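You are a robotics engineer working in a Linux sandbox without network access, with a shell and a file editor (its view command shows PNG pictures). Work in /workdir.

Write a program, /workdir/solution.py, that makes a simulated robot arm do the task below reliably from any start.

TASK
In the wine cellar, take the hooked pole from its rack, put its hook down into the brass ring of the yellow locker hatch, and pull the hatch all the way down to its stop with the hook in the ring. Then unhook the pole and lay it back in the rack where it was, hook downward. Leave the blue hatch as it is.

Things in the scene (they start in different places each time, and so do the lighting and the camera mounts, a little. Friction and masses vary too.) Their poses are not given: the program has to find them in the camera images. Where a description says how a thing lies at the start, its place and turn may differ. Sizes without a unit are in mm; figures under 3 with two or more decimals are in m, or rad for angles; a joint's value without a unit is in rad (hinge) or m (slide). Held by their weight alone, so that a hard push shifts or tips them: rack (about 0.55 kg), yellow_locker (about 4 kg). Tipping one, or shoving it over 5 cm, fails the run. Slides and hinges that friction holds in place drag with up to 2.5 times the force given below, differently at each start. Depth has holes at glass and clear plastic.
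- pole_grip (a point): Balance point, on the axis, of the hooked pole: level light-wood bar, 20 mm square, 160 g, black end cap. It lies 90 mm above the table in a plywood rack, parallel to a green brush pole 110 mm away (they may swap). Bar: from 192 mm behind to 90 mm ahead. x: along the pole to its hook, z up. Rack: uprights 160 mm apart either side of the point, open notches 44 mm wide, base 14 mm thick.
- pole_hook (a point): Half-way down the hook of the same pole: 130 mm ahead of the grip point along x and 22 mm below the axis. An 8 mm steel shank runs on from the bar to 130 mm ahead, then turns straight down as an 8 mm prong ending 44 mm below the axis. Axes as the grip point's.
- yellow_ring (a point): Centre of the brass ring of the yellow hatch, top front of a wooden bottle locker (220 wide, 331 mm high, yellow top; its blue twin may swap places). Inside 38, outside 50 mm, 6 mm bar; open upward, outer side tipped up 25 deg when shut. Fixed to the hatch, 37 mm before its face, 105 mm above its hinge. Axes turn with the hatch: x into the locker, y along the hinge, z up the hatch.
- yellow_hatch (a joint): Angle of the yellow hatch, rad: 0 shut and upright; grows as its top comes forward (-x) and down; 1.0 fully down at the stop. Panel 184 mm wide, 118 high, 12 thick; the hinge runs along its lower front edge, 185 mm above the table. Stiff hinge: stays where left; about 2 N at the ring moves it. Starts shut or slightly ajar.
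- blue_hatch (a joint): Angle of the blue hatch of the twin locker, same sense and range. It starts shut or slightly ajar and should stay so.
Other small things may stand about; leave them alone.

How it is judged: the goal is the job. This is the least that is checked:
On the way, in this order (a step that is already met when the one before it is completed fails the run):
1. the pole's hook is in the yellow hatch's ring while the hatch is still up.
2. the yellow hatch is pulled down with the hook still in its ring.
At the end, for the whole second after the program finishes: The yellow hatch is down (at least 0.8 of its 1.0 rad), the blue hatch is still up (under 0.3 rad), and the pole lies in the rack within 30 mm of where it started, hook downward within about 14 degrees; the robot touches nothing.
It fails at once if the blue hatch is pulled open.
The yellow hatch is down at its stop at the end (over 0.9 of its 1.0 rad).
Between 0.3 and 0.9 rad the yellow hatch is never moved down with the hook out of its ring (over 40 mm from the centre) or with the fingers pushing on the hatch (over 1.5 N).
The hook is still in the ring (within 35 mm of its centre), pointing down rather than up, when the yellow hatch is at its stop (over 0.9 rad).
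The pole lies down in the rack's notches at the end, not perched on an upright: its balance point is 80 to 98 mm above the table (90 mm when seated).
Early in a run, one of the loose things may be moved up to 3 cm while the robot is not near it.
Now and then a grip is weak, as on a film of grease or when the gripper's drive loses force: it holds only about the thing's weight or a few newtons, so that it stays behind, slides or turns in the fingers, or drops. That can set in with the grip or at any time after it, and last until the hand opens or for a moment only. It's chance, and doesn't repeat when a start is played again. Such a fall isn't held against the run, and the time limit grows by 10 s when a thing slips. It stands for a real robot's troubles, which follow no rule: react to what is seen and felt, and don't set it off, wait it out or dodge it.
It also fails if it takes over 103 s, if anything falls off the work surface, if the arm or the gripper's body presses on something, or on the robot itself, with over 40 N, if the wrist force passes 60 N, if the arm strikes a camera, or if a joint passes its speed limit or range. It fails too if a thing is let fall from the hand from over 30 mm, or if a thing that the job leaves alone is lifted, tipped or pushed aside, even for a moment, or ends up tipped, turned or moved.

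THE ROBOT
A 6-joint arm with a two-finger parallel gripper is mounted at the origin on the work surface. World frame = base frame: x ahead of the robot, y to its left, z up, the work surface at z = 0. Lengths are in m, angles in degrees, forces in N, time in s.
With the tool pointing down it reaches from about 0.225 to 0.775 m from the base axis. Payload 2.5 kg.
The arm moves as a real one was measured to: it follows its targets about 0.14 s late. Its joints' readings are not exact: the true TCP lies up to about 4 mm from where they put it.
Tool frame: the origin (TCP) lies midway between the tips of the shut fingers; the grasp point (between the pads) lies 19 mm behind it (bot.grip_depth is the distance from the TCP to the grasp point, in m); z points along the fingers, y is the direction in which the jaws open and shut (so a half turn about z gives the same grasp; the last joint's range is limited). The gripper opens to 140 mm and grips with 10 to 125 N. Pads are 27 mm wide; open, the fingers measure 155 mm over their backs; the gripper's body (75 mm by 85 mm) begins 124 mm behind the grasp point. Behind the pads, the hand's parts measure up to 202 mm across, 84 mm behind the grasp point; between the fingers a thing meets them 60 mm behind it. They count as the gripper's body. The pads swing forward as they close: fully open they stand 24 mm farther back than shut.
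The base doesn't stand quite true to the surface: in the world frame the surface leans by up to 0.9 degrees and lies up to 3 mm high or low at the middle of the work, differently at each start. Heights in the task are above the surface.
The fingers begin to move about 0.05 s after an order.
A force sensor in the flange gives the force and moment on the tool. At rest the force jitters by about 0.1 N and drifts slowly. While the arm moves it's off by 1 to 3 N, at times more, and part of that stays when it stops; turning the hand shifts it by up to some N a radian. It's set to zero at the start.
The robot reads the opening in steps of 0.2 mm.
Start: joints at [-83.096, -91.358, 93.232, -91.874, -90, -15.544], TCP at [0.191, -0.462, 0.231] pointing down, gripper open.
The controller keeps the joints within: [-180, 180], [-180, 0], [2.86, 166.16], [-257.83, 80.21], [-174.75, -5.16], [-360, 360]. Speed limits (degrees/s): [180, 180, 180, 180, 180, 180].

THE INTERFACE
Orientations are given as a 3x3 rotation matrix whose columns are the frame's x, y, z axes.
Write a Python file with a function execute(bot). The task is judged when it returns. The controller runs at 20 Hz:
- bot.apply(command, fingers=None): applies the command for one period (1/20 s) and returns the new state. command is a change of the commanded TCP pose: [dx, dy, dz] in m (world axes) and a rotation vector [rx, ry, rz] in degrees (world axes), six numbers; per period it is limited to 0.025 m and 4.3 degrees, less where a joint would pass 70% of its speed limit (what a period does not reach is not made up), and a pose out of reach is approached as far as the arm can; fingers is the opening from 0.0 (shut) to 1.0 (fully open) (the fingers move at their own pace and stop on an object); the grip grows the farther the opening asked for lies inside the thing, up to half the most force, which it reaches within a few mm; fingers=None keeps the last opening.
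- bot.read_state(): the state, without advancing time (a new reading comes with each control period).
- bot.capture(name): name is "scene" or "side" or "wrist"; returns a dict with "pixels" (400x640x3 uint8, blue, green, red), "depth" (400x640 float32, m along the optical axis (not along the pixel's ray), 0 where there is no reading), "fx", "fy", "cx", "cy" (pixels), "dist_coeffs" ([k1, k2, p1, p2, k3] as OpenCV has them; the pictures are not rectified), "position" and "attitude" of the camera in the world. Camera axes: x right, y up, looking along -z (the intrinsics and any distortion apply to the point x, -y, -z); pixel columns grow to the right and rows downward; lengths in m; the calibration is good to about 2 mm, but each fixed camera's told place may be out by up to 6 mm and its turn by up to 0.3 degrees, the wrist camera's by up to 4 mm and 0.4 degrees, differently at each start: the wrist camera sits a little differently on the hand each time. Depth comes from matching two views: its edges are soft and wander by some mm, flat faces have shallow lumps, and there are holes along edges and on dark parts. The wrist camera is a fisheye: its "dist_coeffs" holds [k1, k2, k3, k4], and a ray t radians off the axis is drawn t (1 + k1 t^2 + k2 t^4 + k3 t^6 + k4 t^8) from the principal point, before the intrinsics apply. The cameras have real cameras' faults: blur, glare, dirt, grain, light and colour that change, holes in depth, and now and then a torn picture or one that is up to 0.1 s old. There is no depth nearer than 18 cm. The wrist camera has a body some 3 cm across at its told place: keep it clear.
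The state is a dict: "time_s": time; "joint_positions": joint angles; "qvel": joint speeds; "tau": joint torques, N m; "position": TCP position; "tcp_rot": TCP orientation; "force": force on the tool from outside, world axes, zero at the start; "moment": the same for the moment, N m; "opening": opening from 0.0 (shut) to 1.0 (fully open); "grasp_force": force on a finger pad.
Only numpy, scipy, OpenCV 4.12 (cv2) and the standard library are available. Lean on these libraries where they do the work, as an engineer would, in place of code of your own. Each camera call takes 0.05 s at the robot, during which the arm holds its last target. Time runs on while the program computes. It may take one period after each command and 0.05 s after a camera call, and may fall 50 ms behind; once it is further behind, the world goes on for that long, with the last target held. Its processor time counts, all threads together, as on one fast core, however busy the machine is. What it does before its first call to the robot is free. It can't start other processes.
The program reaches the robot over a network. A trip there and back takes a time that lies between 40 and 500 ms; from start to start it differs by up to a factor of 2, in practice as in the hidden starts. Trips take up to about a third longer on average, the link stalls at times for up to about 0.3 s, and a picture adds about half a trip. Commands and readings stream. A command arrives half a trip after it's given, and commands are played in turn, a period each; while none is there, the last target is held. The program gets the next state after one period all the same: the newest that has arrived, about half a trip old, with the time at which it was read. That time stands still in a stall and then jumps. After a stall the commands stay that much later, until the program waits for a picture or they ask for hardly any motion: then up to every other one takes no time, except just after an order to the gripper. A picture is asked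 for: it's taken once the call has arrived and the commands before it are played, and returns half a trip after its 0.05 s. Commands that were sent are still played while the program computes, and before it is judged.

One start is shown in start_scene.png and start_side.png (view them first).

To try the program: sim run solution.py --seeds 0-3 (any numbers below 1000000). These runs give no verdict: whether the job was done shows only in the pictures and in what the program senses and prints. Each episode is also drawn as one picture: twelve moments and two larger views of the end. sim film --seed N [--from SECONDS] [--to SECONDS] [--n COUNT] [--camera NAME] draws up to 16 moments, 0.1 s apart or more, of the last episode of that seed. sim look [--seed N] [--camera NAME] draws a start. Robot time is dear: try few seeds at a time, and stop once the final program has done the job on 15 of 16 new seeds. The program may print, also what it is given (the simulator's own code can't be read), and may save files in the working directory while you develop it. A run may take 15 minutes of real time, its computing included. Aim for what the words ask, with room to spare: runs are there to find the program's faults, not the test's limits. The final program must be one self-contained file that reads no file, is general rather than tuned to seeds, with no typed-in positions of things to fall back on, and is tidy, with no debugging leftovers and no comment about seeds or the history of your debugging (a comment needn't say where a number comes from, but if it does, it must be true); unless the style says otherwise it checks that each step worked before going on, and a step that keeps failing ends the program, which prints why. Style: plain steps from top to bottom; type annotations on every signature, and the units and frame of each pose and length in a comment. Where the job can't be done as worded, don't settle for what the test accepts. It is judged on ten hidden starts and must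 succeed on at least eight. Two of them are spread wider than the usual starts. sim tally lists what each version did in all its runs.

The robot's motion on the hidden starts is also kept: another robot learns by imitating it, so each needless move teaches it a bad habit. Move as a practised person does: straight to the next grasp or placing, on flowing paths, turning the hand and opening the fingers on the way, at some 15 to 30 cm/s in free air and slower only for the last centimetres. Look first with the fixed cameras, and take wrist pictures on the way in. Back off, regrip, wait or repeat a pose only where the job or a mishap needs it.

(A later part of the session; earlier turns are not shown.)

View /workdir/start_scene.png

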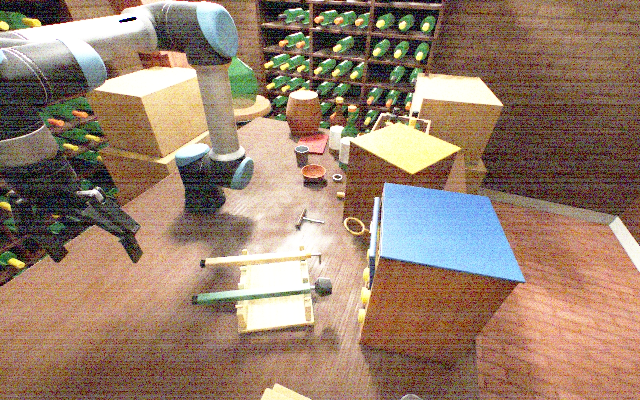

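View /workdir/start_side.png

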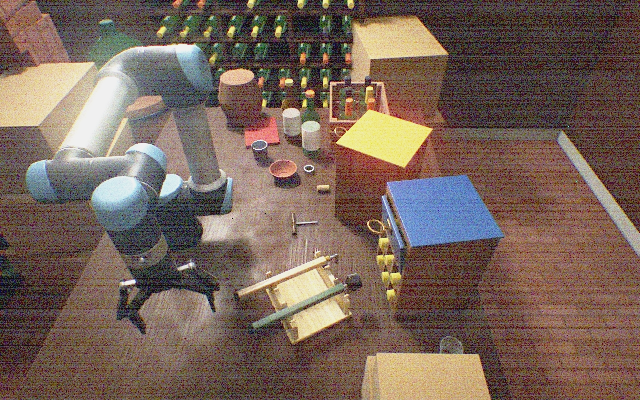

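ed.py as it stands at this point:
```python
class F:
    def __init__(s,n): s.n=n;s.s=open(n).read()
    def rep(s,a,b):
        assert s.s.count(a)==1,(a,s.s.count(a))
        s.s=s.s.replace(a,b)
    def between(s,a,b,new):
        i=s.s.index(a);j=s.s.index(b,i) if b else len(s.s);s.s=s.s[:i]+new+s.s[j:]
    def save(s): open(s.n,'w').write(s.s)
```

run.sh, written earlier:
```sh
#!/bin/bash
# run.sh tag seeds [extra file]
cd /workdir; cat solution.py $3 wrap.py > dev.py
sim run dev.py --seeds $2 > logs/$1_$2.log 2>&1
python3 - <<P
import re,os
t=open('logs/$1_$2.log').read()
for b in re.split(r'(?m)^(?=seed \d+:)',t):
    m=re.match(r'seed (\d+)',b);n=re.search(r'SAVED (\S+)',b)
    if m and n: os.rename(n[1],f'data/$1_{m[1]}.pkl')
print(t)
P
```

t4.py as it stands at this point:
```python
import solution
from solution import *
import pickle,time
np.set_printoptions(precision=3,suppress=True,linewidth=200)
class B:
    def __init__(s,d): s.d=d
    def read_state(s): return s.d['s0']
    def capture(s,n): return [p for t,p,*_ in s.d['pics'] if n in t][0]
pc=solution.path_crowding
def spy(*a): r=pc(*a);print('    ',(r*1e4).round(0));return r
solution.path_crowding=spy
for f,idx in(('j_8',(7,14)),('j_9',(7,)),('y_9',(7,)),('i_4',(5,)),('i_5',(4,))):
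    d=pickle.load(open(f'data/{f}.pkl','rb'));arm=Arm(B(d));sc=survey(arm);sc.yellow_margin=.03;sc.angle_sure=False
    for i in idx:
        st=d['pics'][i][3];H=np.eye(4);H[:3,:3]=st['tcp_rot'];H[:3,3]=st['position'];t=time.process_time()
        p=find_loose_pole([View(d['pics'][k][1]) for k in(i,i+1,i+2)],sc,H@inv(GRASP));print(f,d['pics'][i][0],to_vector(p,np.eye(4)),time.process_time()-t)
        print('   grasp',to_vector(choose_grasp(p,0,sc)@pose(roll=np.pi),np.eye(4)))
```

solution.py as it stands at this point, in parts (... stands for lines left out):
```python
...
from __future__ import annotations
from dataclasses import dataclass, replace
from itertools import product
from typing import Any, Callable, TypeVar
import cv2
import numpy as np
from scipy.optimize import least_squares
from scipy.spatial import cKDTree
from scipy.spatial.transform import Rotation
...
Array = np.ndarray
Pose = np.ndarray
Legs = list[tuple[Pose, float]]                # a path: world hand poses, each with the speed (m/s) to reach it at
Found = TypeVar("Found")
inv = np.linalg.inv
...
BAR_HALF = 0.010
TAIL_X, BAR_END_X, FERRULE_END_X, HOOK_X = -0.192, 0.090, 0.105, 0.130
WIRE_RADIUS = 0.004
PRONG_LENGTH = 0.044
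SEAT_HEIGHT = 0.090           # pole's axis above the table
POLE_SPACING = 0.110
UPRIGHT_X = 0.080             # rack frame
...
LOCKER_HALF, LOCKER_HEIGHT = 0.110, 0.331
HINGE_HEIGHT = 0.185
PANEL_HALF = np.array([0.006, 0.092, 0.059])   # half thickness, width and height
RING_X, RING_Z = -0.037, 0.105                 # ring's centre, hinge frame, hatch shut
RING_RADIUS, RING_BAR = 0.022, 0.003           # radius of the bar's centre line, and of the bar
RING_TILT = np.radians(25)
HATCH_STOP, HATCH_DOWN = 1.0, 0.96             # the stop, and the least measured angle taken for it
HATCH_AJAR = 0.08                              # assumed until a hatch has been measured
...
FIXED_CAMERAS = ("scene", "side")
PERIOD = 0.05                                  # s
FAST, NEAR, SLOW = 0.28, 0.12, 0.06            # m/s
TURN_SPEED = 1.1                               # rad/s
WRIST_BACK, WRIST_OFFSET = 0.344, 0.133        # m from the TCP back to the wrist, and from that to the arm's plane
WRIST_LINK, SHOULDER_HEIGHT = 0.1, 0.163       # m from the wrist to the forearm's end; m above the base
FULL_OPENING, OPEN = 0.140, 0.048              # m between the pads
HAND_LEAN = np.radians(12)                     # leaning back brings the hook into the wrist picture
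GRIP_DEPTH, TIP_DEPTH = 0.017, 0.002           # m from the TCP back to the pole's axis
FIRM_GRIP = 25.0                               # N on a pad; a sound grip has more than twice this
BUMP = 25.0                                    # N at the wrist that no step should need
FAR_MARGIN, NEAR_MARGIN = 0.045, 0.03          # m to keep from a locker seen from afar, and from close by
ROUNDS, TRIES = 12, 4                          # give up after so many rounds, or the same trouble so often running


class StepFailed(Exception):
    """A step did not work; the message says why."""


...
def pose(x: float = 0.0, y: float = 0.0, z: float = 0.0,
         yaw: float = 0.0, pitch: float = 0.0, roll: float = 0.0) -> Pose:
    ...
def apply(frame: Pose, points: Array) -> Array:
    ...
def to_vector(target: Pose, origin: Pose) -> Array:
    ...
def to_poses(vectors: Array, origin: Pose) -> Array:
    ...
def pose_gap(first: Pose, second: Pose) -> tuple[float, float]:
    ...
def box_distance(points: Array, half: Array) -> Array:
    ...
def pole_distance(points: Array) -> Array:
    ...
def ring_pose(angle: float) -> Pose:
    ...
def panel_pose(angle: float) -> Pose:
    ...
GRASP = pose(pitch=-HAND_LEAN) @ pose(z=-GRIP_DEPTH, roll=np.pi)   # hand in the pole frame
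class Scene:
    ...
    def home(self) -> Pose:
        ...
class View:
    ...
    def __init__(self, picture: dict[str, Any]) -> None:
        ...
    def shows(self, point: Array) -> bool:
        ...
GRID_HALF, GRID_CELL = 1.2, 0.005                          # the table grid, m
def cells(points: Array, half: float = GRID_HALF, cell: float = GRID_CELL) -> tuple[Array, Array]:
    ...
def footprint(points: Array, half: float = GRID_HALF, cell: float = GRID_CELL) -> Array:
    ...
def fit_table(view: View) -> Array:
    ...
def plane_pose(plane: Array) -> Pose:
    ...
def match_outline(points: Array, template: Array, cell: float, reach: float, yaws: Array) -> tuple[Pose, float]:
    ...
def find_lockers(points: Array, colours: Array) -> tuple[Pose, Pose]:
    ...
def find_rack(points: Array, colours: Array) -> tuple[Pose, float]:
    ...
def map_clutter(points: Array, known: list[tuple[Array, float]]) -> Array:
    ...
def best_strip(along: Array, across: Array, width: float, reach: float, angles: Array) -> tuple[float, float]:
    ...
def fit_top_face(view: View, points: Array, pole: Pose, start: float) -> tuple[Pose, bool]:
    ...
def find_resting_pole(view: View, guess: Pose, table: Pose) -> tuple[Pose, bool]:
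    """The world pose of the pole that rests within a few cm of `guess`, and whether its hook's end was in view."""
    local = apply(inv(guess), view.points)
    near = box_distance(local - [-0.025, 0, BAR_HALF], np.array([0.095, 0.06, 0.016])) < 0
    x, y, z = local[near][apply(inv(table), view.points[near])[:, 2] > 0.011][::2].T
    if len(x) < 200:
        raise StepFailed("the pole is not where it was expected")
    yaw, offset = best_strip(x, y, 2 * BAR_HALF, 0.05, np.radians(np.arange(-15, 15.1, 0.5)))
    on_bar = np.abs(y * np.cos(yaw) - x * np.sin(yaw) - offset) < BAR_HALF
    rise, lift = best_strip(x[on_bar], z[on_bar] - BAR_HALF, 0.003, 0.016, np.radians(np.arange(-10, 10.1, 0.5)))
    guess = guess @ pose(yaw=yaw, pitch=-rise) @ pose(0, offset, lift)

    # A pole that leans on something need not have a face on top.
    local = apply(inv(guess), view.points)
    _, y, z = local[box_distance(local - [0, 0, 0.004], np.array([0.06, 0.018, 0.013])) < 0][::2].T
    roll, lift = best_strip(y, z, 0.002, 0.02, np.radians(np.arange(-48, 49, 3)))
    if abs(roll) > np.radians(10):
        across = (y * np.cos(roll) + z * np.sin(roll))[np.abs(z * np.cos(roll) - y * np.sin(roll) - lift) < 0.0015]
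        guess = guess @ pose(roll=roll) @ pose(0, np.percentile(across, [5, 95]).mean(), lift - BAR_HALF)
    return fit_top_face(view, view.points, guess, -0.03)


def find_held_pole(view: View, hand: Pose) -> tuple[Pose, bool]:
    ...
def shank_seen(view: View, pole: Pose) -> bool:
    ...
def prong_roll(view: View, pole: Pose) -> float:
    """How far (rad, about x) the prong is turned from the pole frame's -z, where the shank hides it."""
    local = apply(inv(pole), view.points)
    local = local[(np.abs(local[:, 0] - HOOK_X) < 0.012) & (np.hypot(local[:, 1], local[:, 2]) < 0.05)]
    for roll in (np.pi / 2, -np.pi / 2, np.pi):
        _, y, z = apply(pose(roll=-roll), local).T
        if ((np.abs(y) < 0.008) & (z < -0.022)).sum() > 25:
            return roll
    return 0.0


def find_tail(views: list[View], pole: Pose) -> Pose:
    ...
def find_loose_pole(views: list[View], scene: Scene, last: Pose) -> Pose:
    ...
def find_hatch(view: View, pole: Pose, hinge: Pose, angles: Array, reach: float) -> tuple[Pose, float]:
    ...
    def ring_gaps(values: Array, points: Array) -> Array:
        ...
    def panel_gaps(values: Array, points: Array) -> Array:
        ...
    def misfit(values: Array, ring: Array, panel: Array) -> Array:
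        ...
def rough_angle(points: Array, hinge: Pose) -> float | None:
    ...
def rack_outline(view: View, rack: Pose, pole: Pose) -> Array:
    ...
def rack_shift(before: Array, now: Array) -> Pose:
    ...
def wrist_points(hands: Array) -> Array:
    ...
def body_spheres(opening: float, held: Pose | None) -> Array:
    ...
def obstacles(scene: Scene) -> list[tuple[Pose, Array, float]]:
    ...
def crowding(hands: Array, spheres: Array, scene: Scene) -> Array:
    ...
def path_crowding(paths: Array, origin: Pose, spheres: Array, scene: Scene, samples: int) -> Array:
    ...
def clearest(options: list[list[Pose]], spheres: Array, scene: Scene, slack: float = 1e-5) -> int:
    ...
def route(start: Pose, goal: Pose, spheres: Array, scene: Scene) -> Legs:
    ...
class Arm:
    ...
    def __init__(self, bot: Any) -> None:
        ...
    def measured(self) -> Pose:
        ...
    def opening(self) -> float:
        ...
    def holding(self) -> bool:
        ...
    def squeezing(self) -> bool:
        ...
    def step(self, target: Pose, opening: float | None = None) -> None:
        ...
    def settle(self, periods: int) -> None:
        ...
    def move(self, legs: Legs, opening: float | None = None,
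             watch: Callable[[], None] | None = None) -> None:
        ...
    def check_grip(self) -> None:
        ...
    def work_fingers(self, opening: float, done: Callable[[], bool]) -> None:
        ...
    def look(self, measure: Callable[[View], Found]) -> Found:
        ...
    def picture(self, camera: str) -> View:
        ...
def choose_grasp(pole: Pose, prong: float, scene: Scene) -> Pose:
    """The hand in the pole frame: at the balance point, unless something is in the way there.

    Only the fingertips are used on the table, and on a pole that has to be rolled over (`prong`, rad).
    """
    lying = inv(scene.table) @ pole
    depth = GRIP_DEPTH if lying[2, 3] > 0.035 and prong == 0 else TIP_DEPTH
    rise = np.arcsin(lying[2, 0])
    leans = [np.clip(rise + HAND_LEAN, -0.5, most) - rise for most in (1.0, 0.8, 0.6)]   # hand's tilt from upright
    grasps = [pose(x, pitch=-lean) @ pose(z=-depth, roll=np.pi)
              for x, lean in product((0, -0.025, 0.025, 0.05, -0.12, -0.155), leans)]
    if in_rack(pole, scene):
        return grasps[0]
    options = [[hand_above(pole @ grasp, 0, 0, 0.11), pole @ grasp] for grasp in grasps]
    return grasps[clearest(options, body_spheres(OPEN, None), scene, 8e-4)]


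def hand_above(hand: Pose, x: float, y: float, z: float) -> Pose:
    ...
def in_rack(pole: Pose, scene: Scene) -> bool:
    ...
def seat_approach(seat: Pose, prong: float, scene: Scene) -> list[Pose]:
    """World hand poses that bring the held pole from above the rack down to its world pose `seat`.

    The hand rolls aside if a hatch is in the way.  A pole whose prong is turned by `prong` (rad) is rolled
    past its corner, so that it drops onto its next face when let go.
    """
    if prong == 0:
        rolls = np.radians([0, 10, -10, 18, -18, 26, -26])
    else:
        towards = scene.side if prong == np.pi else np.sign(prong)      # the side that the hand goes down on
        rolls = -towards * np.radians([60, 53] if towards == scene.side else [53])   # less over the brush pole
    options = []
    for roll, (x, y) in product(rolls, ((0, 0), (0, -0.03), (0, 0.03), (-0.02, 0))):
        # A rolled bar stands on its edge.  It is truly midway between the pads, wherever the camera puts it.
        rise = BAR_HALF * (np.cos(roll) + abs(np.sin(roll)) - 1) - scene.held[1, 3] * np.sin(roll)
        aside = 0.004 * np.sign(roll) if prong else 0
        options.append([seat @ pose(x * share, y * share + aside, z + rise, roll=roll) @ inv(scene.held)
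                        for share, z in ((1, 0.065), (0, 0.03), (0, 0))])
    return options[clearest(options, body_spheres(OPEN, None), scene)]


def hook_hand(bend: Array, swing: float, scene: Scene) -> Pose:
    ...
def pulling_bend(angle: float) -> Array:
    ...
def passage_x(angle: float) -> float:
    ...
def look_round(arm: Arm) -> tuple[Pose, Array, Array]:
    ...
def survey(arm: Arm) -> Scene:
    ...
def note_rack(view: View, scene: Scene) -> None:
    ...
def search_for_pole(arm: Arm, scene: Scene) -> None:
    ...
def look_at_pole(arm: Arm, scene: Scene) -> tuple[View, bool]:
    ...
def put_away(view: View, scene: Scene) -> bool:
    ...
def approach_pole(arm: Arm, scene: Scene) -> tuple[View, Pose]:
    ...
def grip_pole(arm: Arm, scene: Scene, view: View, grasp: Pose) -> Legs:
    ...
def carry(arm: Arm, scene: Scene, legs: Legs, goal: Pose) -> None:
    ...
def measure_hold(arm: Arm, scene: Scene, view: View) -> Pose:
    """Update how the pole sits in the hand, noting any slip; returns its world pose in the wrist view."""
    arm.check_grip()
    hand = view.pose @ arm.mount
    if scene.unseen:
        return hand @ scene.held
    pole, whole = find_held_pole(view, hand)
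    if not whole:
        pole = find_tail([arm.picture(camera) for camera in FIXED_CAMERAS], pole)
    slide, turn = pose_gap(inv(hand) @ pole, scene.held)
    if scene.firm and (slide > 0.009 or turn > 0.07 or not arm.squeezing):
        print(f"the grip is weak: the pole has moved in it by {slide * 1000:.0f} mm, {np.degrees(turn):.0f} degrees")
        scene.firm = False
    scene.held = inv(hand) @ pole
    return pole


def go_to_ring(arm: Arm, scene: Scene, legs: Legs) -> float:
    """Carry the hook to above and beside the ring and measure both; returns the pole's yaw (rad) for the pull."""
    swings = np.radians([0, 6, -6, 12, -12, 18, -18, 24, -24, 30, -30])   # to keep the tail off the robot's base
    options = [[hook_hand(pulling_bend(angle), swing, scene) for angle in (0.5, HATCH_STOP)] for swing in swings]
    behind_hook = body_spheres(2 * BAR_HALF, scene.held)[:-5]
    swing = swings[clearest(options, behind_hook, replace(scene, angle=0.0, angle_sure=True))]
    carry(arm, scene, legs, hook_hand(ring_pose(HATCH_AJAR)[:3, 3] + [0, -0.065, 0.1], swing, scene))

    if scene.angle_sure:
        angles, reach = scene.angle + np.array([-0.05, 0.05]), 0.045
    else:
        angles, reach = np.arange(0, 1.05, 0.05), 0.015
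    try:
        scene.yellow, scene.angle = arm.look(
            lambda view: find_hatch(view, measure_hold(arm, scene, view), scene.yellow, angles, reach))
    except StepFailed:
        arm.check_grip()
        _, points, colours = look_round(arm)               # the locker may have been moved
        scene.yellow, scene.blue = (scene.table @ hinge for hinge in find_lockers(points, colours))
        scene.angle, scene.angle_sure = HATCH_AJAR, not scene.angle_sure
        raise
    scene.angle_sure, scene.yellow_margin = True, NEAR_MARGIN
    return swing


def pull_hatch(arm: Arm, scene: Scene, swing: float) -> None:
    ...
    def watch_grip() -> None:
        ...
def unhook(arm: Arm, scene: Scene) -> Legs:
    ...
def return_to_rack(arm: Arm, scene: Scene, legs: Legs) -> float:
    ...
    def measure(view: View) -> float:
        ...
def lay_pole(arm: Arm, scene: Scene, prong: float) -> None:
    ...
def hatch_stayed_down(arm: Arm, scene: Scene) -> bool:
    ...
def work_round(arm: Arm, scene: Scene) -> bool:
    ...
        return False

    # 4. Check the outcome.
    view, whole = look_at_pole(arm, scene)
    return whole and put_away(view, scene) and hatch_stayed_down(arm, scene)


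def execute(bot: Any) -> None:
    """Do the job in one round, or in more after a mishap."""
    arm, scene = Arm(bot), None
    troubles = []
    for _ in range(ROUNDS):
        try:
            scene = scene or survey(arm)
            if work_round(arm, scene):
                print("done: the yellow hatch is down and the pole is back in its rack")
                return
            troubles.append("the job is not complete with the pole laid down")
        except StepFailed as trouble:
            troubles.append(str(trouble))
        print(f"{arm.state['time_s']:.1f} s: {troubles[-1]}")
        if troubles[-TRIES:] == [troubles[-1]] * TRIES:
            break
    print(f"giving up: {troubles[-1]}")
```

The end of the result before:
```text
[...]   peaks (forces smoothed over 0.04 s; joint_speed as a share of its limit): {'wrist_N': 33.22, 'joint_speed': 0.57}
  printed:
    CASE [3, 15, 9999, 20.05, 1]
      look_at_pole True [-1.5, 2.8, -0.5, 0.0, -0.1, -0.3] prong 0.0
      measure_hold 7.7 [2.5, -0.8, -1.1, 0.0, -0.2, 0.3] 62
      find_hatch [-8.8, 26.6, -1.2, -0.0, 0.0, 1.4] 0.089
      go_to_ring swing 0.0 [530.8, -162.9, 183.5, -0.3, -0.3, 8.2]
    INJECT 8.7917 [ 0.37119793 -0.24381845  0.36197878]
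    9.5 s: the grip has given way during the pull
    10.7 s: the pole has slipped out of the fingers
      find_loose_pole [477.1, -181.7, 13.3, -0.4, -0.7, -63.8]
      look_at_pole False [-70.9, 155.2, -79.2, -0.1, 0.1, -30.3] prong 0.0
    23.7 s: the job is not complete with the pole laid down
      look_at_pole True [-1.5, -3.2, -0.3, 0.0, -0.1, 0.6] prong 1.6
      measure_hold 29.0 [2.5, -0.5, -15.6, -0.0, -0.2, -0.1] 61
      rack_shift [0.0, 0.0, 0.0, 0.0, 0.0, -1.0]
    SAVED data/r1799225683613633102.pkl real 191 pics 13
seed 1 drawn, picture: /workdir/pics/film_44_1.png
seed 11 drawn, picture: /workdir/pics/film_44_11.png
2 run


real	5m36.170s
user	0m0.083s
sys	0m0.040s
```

```bash
cd /workdir; python3 - <<'E'
from ed import F
f=F('solution.py')
f.between("        towards = scene.side if prong","    options = []\n    for roll",'''        shortest = scene.side if prong == np.pi else np.sign(prong)     # the side that the hand goes down on
        rolls = [-towards * np.radians(degrees) for towards in (shortest, -shortest)
                 for degrees in ((60, 53) if towards == scene.side else (53,))]   # less over the brush pole
''')
f.rep("    return options[clearest(options, body_spheres(OPEN, None), scene)]","    return options[clearest(options, body_spheres(OPEN, None), scene, 1e-3 if prong else 1e-5)]")
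f.rep("    if in_rack(pole, scene):\n        return grasps[0]","    if scene.outline is None or in_rack(pole, scene):\n        return grasps[0]")
f.rep("    roll, lift = best_strip(y, z, 0.002","    if len(y) < 100:\n        raise StepFailed(\"the pole is not where it was expected\")\n    roll, lift = best_strip(y, z, 0.002")
f.between("        _, y, z = apply(pose(roll=-roll)","            return roll",'''        _, y, z = apply(pose(roll=-roll), local).T
        on, beside = (((low <= np.abs(y)) & (np.abs(y) < high) & (z < -0.022)).sum()
                      for low, high in ((0, 0.008), (0.008, 0.024)))
        if on > 25 + 1.5 * beside:                         # a wire, not a wall
''')
f.rep('''    slide, turn = pose_gap(inv(hand) @ pole, scene.held)
    if scene.firm and (slide > 0.009''','''    held = inv(hand) @ pole
    slide, turn = np.hypot(*(held - scene.held)[[0, 2], 3]), pose_gap(held, scene.held)[1]   # in the pads' plane
    if scene.firm and (slide > 0.007''')
f.rep("    scene.held = inv(hand) @ pole\n","    scene.held = held\n")
f.between("def execute",None,'''def execute(bot: Any) -> None:
    """Do the job in one round, or in more after a mishap."""
    arm, scene = Arm(bot), None
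    troubles = []
    for _ in range(ROUNDS):
        try:
            scene = scene or survey(arm)
            if work_round(arm, scene):
                print("done: the yellow hatch is down and the pole is back in its rack")
                return
            print(f"{arm.state['time_s']:.1f} s: the pole is laid down, but the job needs another round")
            troubles = []
        except StepFailed as trouble:
            print(f"{arm.state['time_s']:.1f} s: {trouble}")
            troubles.append(str(trouble))
            if troubles.count(str(trouble)) == TRIES:
                print(f"giving up after {TRIES} tries: {trouble}")
                return
    print(f"giving up: the job is not done after {ROUNDS} rounds")
''')
f.rep("ROUNDS, TRIES = 12, 4                          # give up after so many rounds, or the same trouble so often running","ROUNDS, TRIES = 12, 3                          # give up after so many rounds, or on meeting one trouble so often")
f.save()
E
cat > t5.py <<'E'
import solution
from solution import *
import pickle,time
np.set_printoptions(precision=3,suppress=True,linewidth=200)
class B:
    def __init__(s,d): s.d=d
    def read_state(s): return s.d['s0']
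    def capture(s,n): return [p for t,p,*_ in s.d['pics'] if n in t][0]
pc=solution.path_crowding
def spy(*a): r=pc(*a);print('    ',(r[::4]*1e4).round(0),end='');return r
solution.path_crowding=spy
for f in('l_11','k_10','k_5','k_8','j_9','l_1','b_0','b_4'):
    d=pickle.load(open(f'data/{f}.pkl','rb'));arm=Arm(B(d));sc=survey(arm);sc.yellow_margin=.03;sc.held=inv(pose(pitch=-HAND_LEAN)@pose(z=-.002,roll=np.pi))
    for pr in(1.57,-1.57):
        print(f,sc.side,pr,end='');w=seat_approach(sc.home,pr,sc);print(np.degrees(to_vector(inv(sc.home)@w[2]@sc.held,np.eye(4))[3]))
for f,i in(('i_5',8),('i_5',9),('i_5',10),('j_8',13),('l_11',12),('l_11',11),('l_11',3),('k_10',11),('k_10',12)):
    d=pickle.load(open(f'data/{f}.pkl','rb'));arm=Arm(B(d));sc=survey(arm);v=View(d['pics'][i][1])
    try: p=find_held_pole(v,v.pose@arm.mount)[0]
    except StepFailed: p=find_resting_pole(v,sc.home,sc.table)[0]
    print(f,d['pics'][i][0],prong_roll(v,p))
E
python3 t5.py
```

```text
l_11 1.0 1.57     [206. 172.   1.]53.0
l_11 1.0 -1.57     [  1. 206. 172.]53.0
k_10 1.0 1.57     [69. 15.  1.]53.00000000000001
k_10 1.0 -1.57     [ 1. 69. 15.]53.00000000000001
k_5 -1.0 1.57     [1. 0. 0.]-53.0
k_5 -1.0 -1.57     [0. 0. 1.]59.99999999999999
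k_8 -1.0 1.57     [1. 0. 0.]-53.0
k_8 -1.0 -1.57     [0. 0. 1.]59.99999999999999
j_9 1.0 1.57     [325. 151.   1.]53.0
j_9 1.0 -1.57     [  1. 325. 151.]53.0
l_1 1.0 1.57     [0. 0. 1.]-59.99999999999999
l_1 1.0 -1.57     [1. 0. 0.]53.0
b_0 -1.0 1.57     [1. 0. 0.]-53.00000000000001
b_0 -1.0 -1.57     [0. 0. 1.]59.99999999999999
b_4 1.0 1.57     [0. 0. 1.]-59.99999999999999
b_4 1.0 -1.57     [1. 0. 0.]53.0
i_5 8wrist17.7 3.141592653589793
i_5 9wrist23.3 -1.5707963267948966
i_5 10wrist26.6 -1.5707963267948966
j_8 13wrist25.6 1.5707963267948966
l_11 12wrist29.0 1.5707963267948966
l_11 11wrist25.4 1.5707963267948966
l_11 3wrist3.6 0.0
k_10 11wrist17.9 1.5707963267948966
k_10 12wrist21.0 1.5707963267948966
```

```bash
cd /workdir; time ./run.sh m 12,13; python3 - <<'E'
import pickle,numpy as np,cv2
im=np.full((900,1500,3),255,'u1')
for r,f in enumerate(['m_12','m_13']):
    d=pickle.load(open(f'data/{f}.pkl','rb'));S=[l[2] for l in d['log']]+[p[3] for p in d['pics']]
    t,i=np.unique([s['time_s'] for s in S],return_index=True);P=np.array([S[k]['position'] for k in i])
    tt=np.arange(0,t[-1],.1);Q=np.column_stack([np.interp(tt,t,c) for c in P.T]);v=np.linalg.norm(np.diff(Q,axis=0),axis=1)/.1
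    y0=220+r*230
    for s in range(26): cv2.line(im,(s*58,y0),(s*58,y0-200),(220,220,220))
    for s in (0,.1,.2,.3): cv2.line(im,(0,int(y0-s*600)),(1500,int(y0-s*600)),(200,200,200))
    cv2.polylines(im,[np.c_[tt[1:]*58,y0-v*600].astype('i4')],False,(200,0,0),2)
    for p in d['pics']: cv2.circle(im,(int(p[3]['time_s']*58),y0),5,(0,0,255),-1)
    cv2.polylines(im,[np.c_[r*750+(P[:,1]+.5)*500,880-P[:,2]*900].astype('i4')],False,(0,120,0),2)
    cv2.polylines(im,[np.c_[r*750+300+(P[:,0])*600,880-P[:,2]*900].astype('i4')],False,(0,0,160),2)
cv2.imwrite('pics/m0.png',im)
E
```

View /workdir/pics/m0.png

```text
seed 12: ran (21.48 s, 1.68 s of it while the program computed)
  peaks (forces smoothed over 0.04 s; joint_speed as a share of its limit): {'wrist_N': 5.27, 'joint_speed': 0.25}
  printed:
      look_at_pole True [2.5, 2.0, 8.2, -0.0, 0.1, 1.3] prong 0.0
      measure_hold 8.4 [0.0, 1.5, -0.7, -0.0, -0.0, -0.3] 62
      find_hatch [-12.9, -0.3, 2.0, 0.0, -0.0, 2.2] 0.132
      go_to_ring swing 0.0 [650.6, 252.6, 191.7, -0.6, -0.6, 12.4]
      measure_hold 12.2 [0.7, 1.3, -0.7, 0.0, -0.8, -0.1] 63
      find_hatch [1.7, 2.0, -0.0, 0.0, 0.0, -0.0] 0.997
    the yellow hatch is at 1.00 rad
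      measure_hold 15.9 [0.0, 1.4, -0.6, 0.0, 0.0, -0.2] 62
      rack_shift [0.0, 0.0, 0.0, 0.0, 0.0, 0.0]
      look_at_pole True [2.5, 0.3, -0.1, -0.0, 0.1, 0.3] prong 0.0
      rough_angle 1.0
    done: the yellow hatch is down and the pole is back in its rack
    SAVED data/r1799226044889898510.pkl real 158 pics 10
seed 13: ran (22.42 s, 1.23 s of it while the program computed)
  peaks (forces smoothed over 0.04 s; joint_speed as a share of its limit): {'wrist_N': 5.25, 'joint_speed': 0.28}
  printed:
      look_at_pole True [0.5, -0.4, -2.1, -0.0, -0.4, 0.9] prong 0.0
      measure_hold 8.6 [0.7, -1.5, -0.4, 0.0, -0.5, -0.0] 62
      find_hatch [-3.8, -20.9, 3.8, -0.0, -0.0, 1.0] 0.166
      go_to_ring swing 0.0 [654.9, 221.9, 191.0, 0.2, 0.6, -1.7]
      measure_hold 12.2 [0.2, -1.3, -0.4, 0.0, -0.9, -0.2] 62
      find_hatch [0.3, 1.4, -0.0, -0.0, 0.0, -0.0] 1.005
    the yellow hatch is at 1.00 rad
      measure_hold 16.7 [0.2, -1.5, -0.4, 0.0, -0.4, -0.2] 62
      rack_shift [0.0, 0.0, 0.0, 0.0, 0.0, 0.0]
      look_at_pole True [2.5, -0.5, 0.0, -0.0, -0.5, 0.1] prong 0.0
      rough_angle 1.05
    done: the yellow hatch is down and the pole is back in its rack
    SAVED data/r1799226053416683916.pkl real 166 pics 10
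seed 12 drawn, picture: /workdir/pics/film_46_12.png
seed 13 drawn, picture: /workdir/pics/film_46_13.png
2 run


real	5m48.357s
user	0m0.086s
sys	0m0.088s
```

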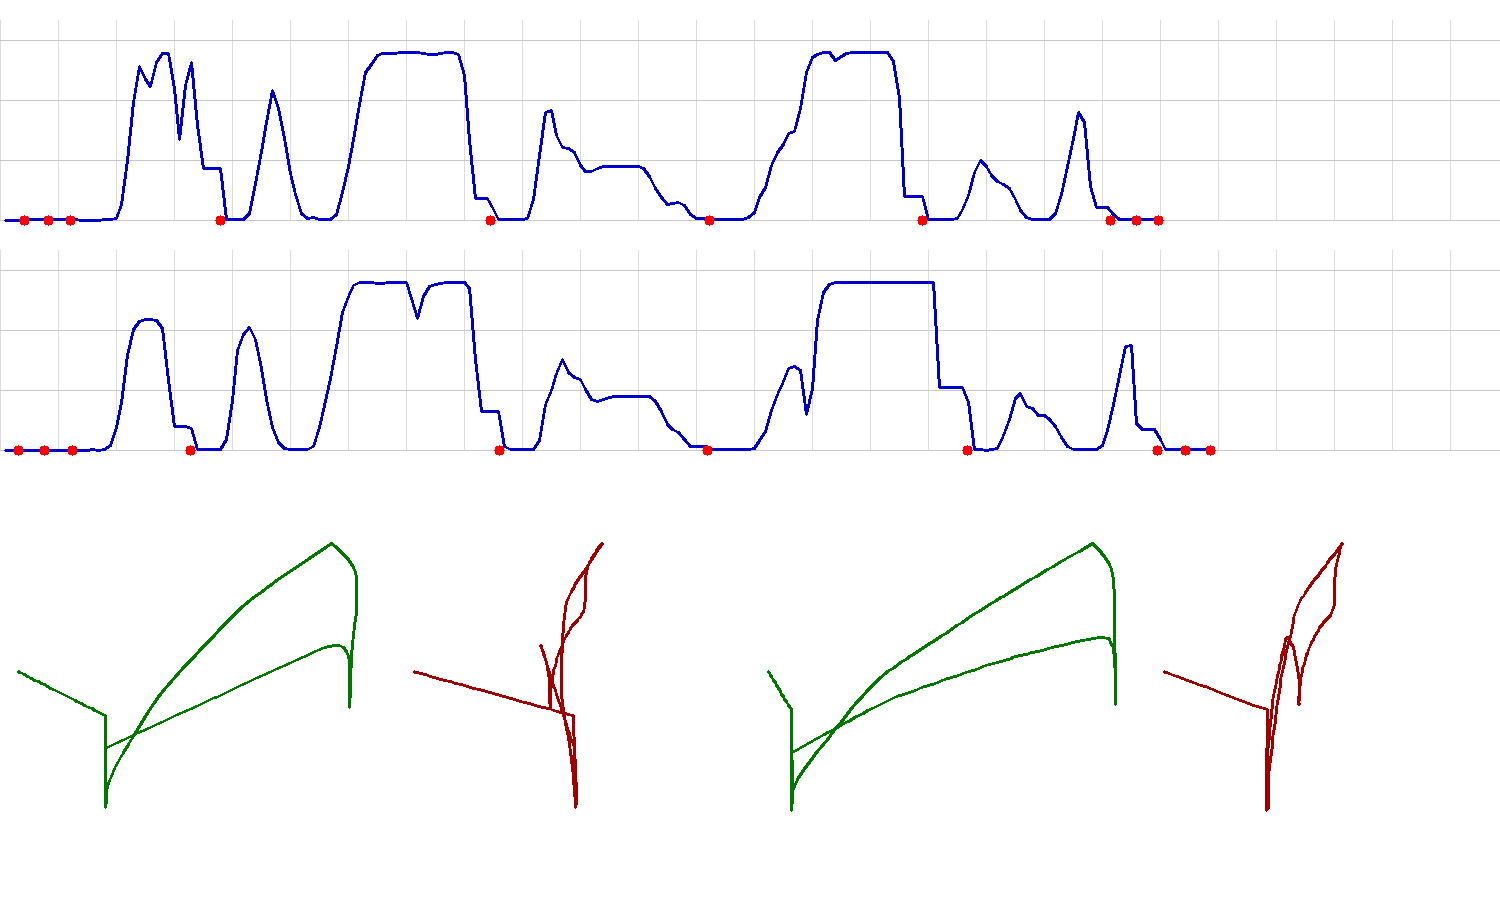

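```bash
cd /workdir; python3 - <<'E'
from ed import F
f=F('solution.py')
f.rep("    carry(arm, scene, legs, hook_hand(ring_pose(HATCH_AJAR)[:3, 3] + [0, -0.065, 0.1], swing, scene))\n",
"""    beside = apply(pose(yaw=swing), np.array([0, -0.065, 0.1]))   # m; keeps the ring out of the pole's depth shadow
    carry(arm, scene, legs, hook_hand(ring_pose(HATCH_AJAR)[:3, 3] + beside, swing, scene))
""")
f.save()
E
cat > t6.py <<'E'
from solution import *
import pickle
class B:
    def __init__(s,d): s.d=d
    def read_state(s): return s.d['s0']
    def capture(s,n): return [p for t,p,*_ in s.d['pics'] if n in t][0]
d=pickle.load(open('data/m_12.pkl','rb'));arm=Arm(B(d));sc=survey(arm);sc.held=inv(GRASP)
swings = np.radians([0, 6, -6, 12, -12, 18, -18, 24, -24, 30, -30])
for x in(.48,.52,.56,.6):
  out=[]
  for y,yaw in((-.2,-.5),(-.2,0),(0,-.3),(0,0),(0,.3),(.15,0),(.15,.4),(.35,0),(.38,-.1)):
    sc.yellow=pose(x,y,.185,yaw);sc.blue=sc.yellow@pose(0,.28 if y<.1 else -.28)
    o=[[hook_hand(pulling_bend(a),s,sc) for a in(.5,1.)] for s in swings];i=clearest(o,body_spheres(.02,sc.held)[:-5],replace(sc,angle=0.))
    tail=apply(o[i][1]@sc.held,np.array([TAIL_X,0,0]));out.append((round(np.degrees(swings[i])),tail[:2].round(2).tolist(),round(float(np.hypot(*wrist_points(o[i][1][None])[0,:2])),2)))
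  print(x,out)
E
python3 t6.py
cat > sw.py <<'E'

import os as _os
try: _os.close(_os.open('logs/lock0',_os.O_CREAT|_os.O_EXCL));_k=7
except OSError: _k=8
_cl=clearest
def clearest(o,*a): return _k if len(o)==11 else _cl(o,*a)
E
rm -f logs/lock*; ./run.sh s 14,15 sw.py
```

```text
0.48 [(18, [0.06, -0.09], 0.22), (0, [0.05, -0.2], 0.26), (-18, [0.11, 0.22], 0.26), (30, [0.09, -0.16], 0.22), (0, [0.06, -0.13], 0.2), (-12, [0.05, 0.22], 0.26), (6, [0.09, -0.05], 0.2), (0, [0.05, 0.35], 0.39), (0, [0.05, 0.42], 0.45)]
0.52 [(12, [0.11, -0.05], 0.25), (0, [0.09, -0.2], 0.29), (-6, [0.12, 0.16], 0.26), (12, [0.09, -0.07], 0.22), (0, [0.1, -0.13], 0.24), (-6, [0.09, 0.18], 0.27), (0, [0.12, -0.02], 0.24), (0, [0.09, 0.35], 0.41), (0, [0.09, 0.42], 0.46)]
0.56 [(0, [0.18, 0.01], 0.29), (0, [0.13, -0.2], 0.32), (0, [0.14, 0.13], 0.28), (0, [0.13, 0.0], 0.25), (0, [0.14, -0.13], 0.28), (0, [0.13, 0.15], 0.29), (0, [0.16, -0.02], 0.28), (0, [0.13, 0.35], 0.43), (0, [0.13, 0.42], 0.48)]
0.6 [(0, [0.22, 0.01], 0.33), (0, [0.17, -0.2], 0.35), (0, [0.18, 0.13], 0.32), (0, [0.17, 0.0], 0.29), (0, [0.18, -0.13], 0.32), (0, [0.17, 0.15], 0.33), (0, [0.2, -0.02], 0.31), (0, [0.17, 0.35], 0.45), (0, [0.17, 0.42], 0.5)]
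seed 14: ran (23.84 s, 1.43 s of it while the program computed)
  peaks (forces smoothed over 0.04 s; joint_speed as a share of its limit): {'wrist_N': 4.39, 'joint_speed': 0.37}
  printed:
      look_at_pole True [0.5, -0.1, 2.1, -0.0, 0.0, 2.6] prong 0.0
      measure_hold 9.4 [0.5, -0.3, -0.2, -0.0, 0.1, 0.3] 63
      find_hatch [22.0, -7.7, -0.1, -0.0, -0.0, 1.6] 0.096
      go_to_ring swing -0.42 [644.2, 104.8, 188.6, -0.2, -0.5, 13.2]
      measure_hold 13.5 [1.2, -0.1, -0.2, -0.0, -0.7, 0.0] 63
      find_hatch [0.7, -0.1, 0.0, 0.0, 0.0, 0.0] 0.999
    the yellow hatch is at 1.00 rad
      measure_hold 17.5 [0.0, -0.2, -0.3, -0.0, 0.1, 0.1] 63
      rack_shift [0.0, 0.0, 0.0, 0.0, 0.0, 0.0]
      look_at_pole True [3.0, 0.4, 0.0, -0.0, 0.1, 0.2] prong 0.0
      rough_angle 1.0
    done: the yellow hatch is down and the pole is back in its rack
    SAVED data/r1799226468627039946.pkl real 213 pics 10
seed 15: ran (21.4 s, 1.19 s of it while the program computed)
  peaks (forces smoothed over 0.04 s; joint_speed as a share of its limit): {'wrist_N': 5.4, 'joint_speed': 0.23}
  printed:
      look_at_pole True [5.0, 2.8, 4.4, 0.0, 0.0, -0.2] prong 0.0
      measure_hold 8.6 [1.0, 4.9, -0.8, -0.0, 0.0, 0.1] 62
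      find_hatch [6.5, 28.1, -0.3, -0.0, 0.0, 1.2] 0.152
      go_to_ring swing 0.42 [705.3, -92.6, 187.9, 0.8, 0.0, -22.7]
      measure_hold 12.5 [1.0, 4.6, -0.7, 0.0, -0.8, 0.3] 63
      find_hatch [2.8, 2.4, -0.0, 0.0, -0.0, -0.0] 1.0
    the yellow hatch is at 1.00 rad
      measure_hold 15.6 [0.5, 4.6, -0.7, -0.0, 0.1, 0.2] 62
      rack_shift [0.0, 0.0, 0.0, 0.0, 0.0, 0.0]
      look_at_pole True [0.5, 0.1, -0.0, -0.0, 0.1, 0.0] prong 0.0
      rough_angle 1.0
    done: the yellow hatch is down and the pole is back in its rack
    SAVED data/r1799226473017148907.pkl real 217 pics 10
seed 14 drawn, picture: /workdir/pics/film_48_14.png
seed 15 drawn, picture: /workdir/pics/film_48_15.png
2 run
```

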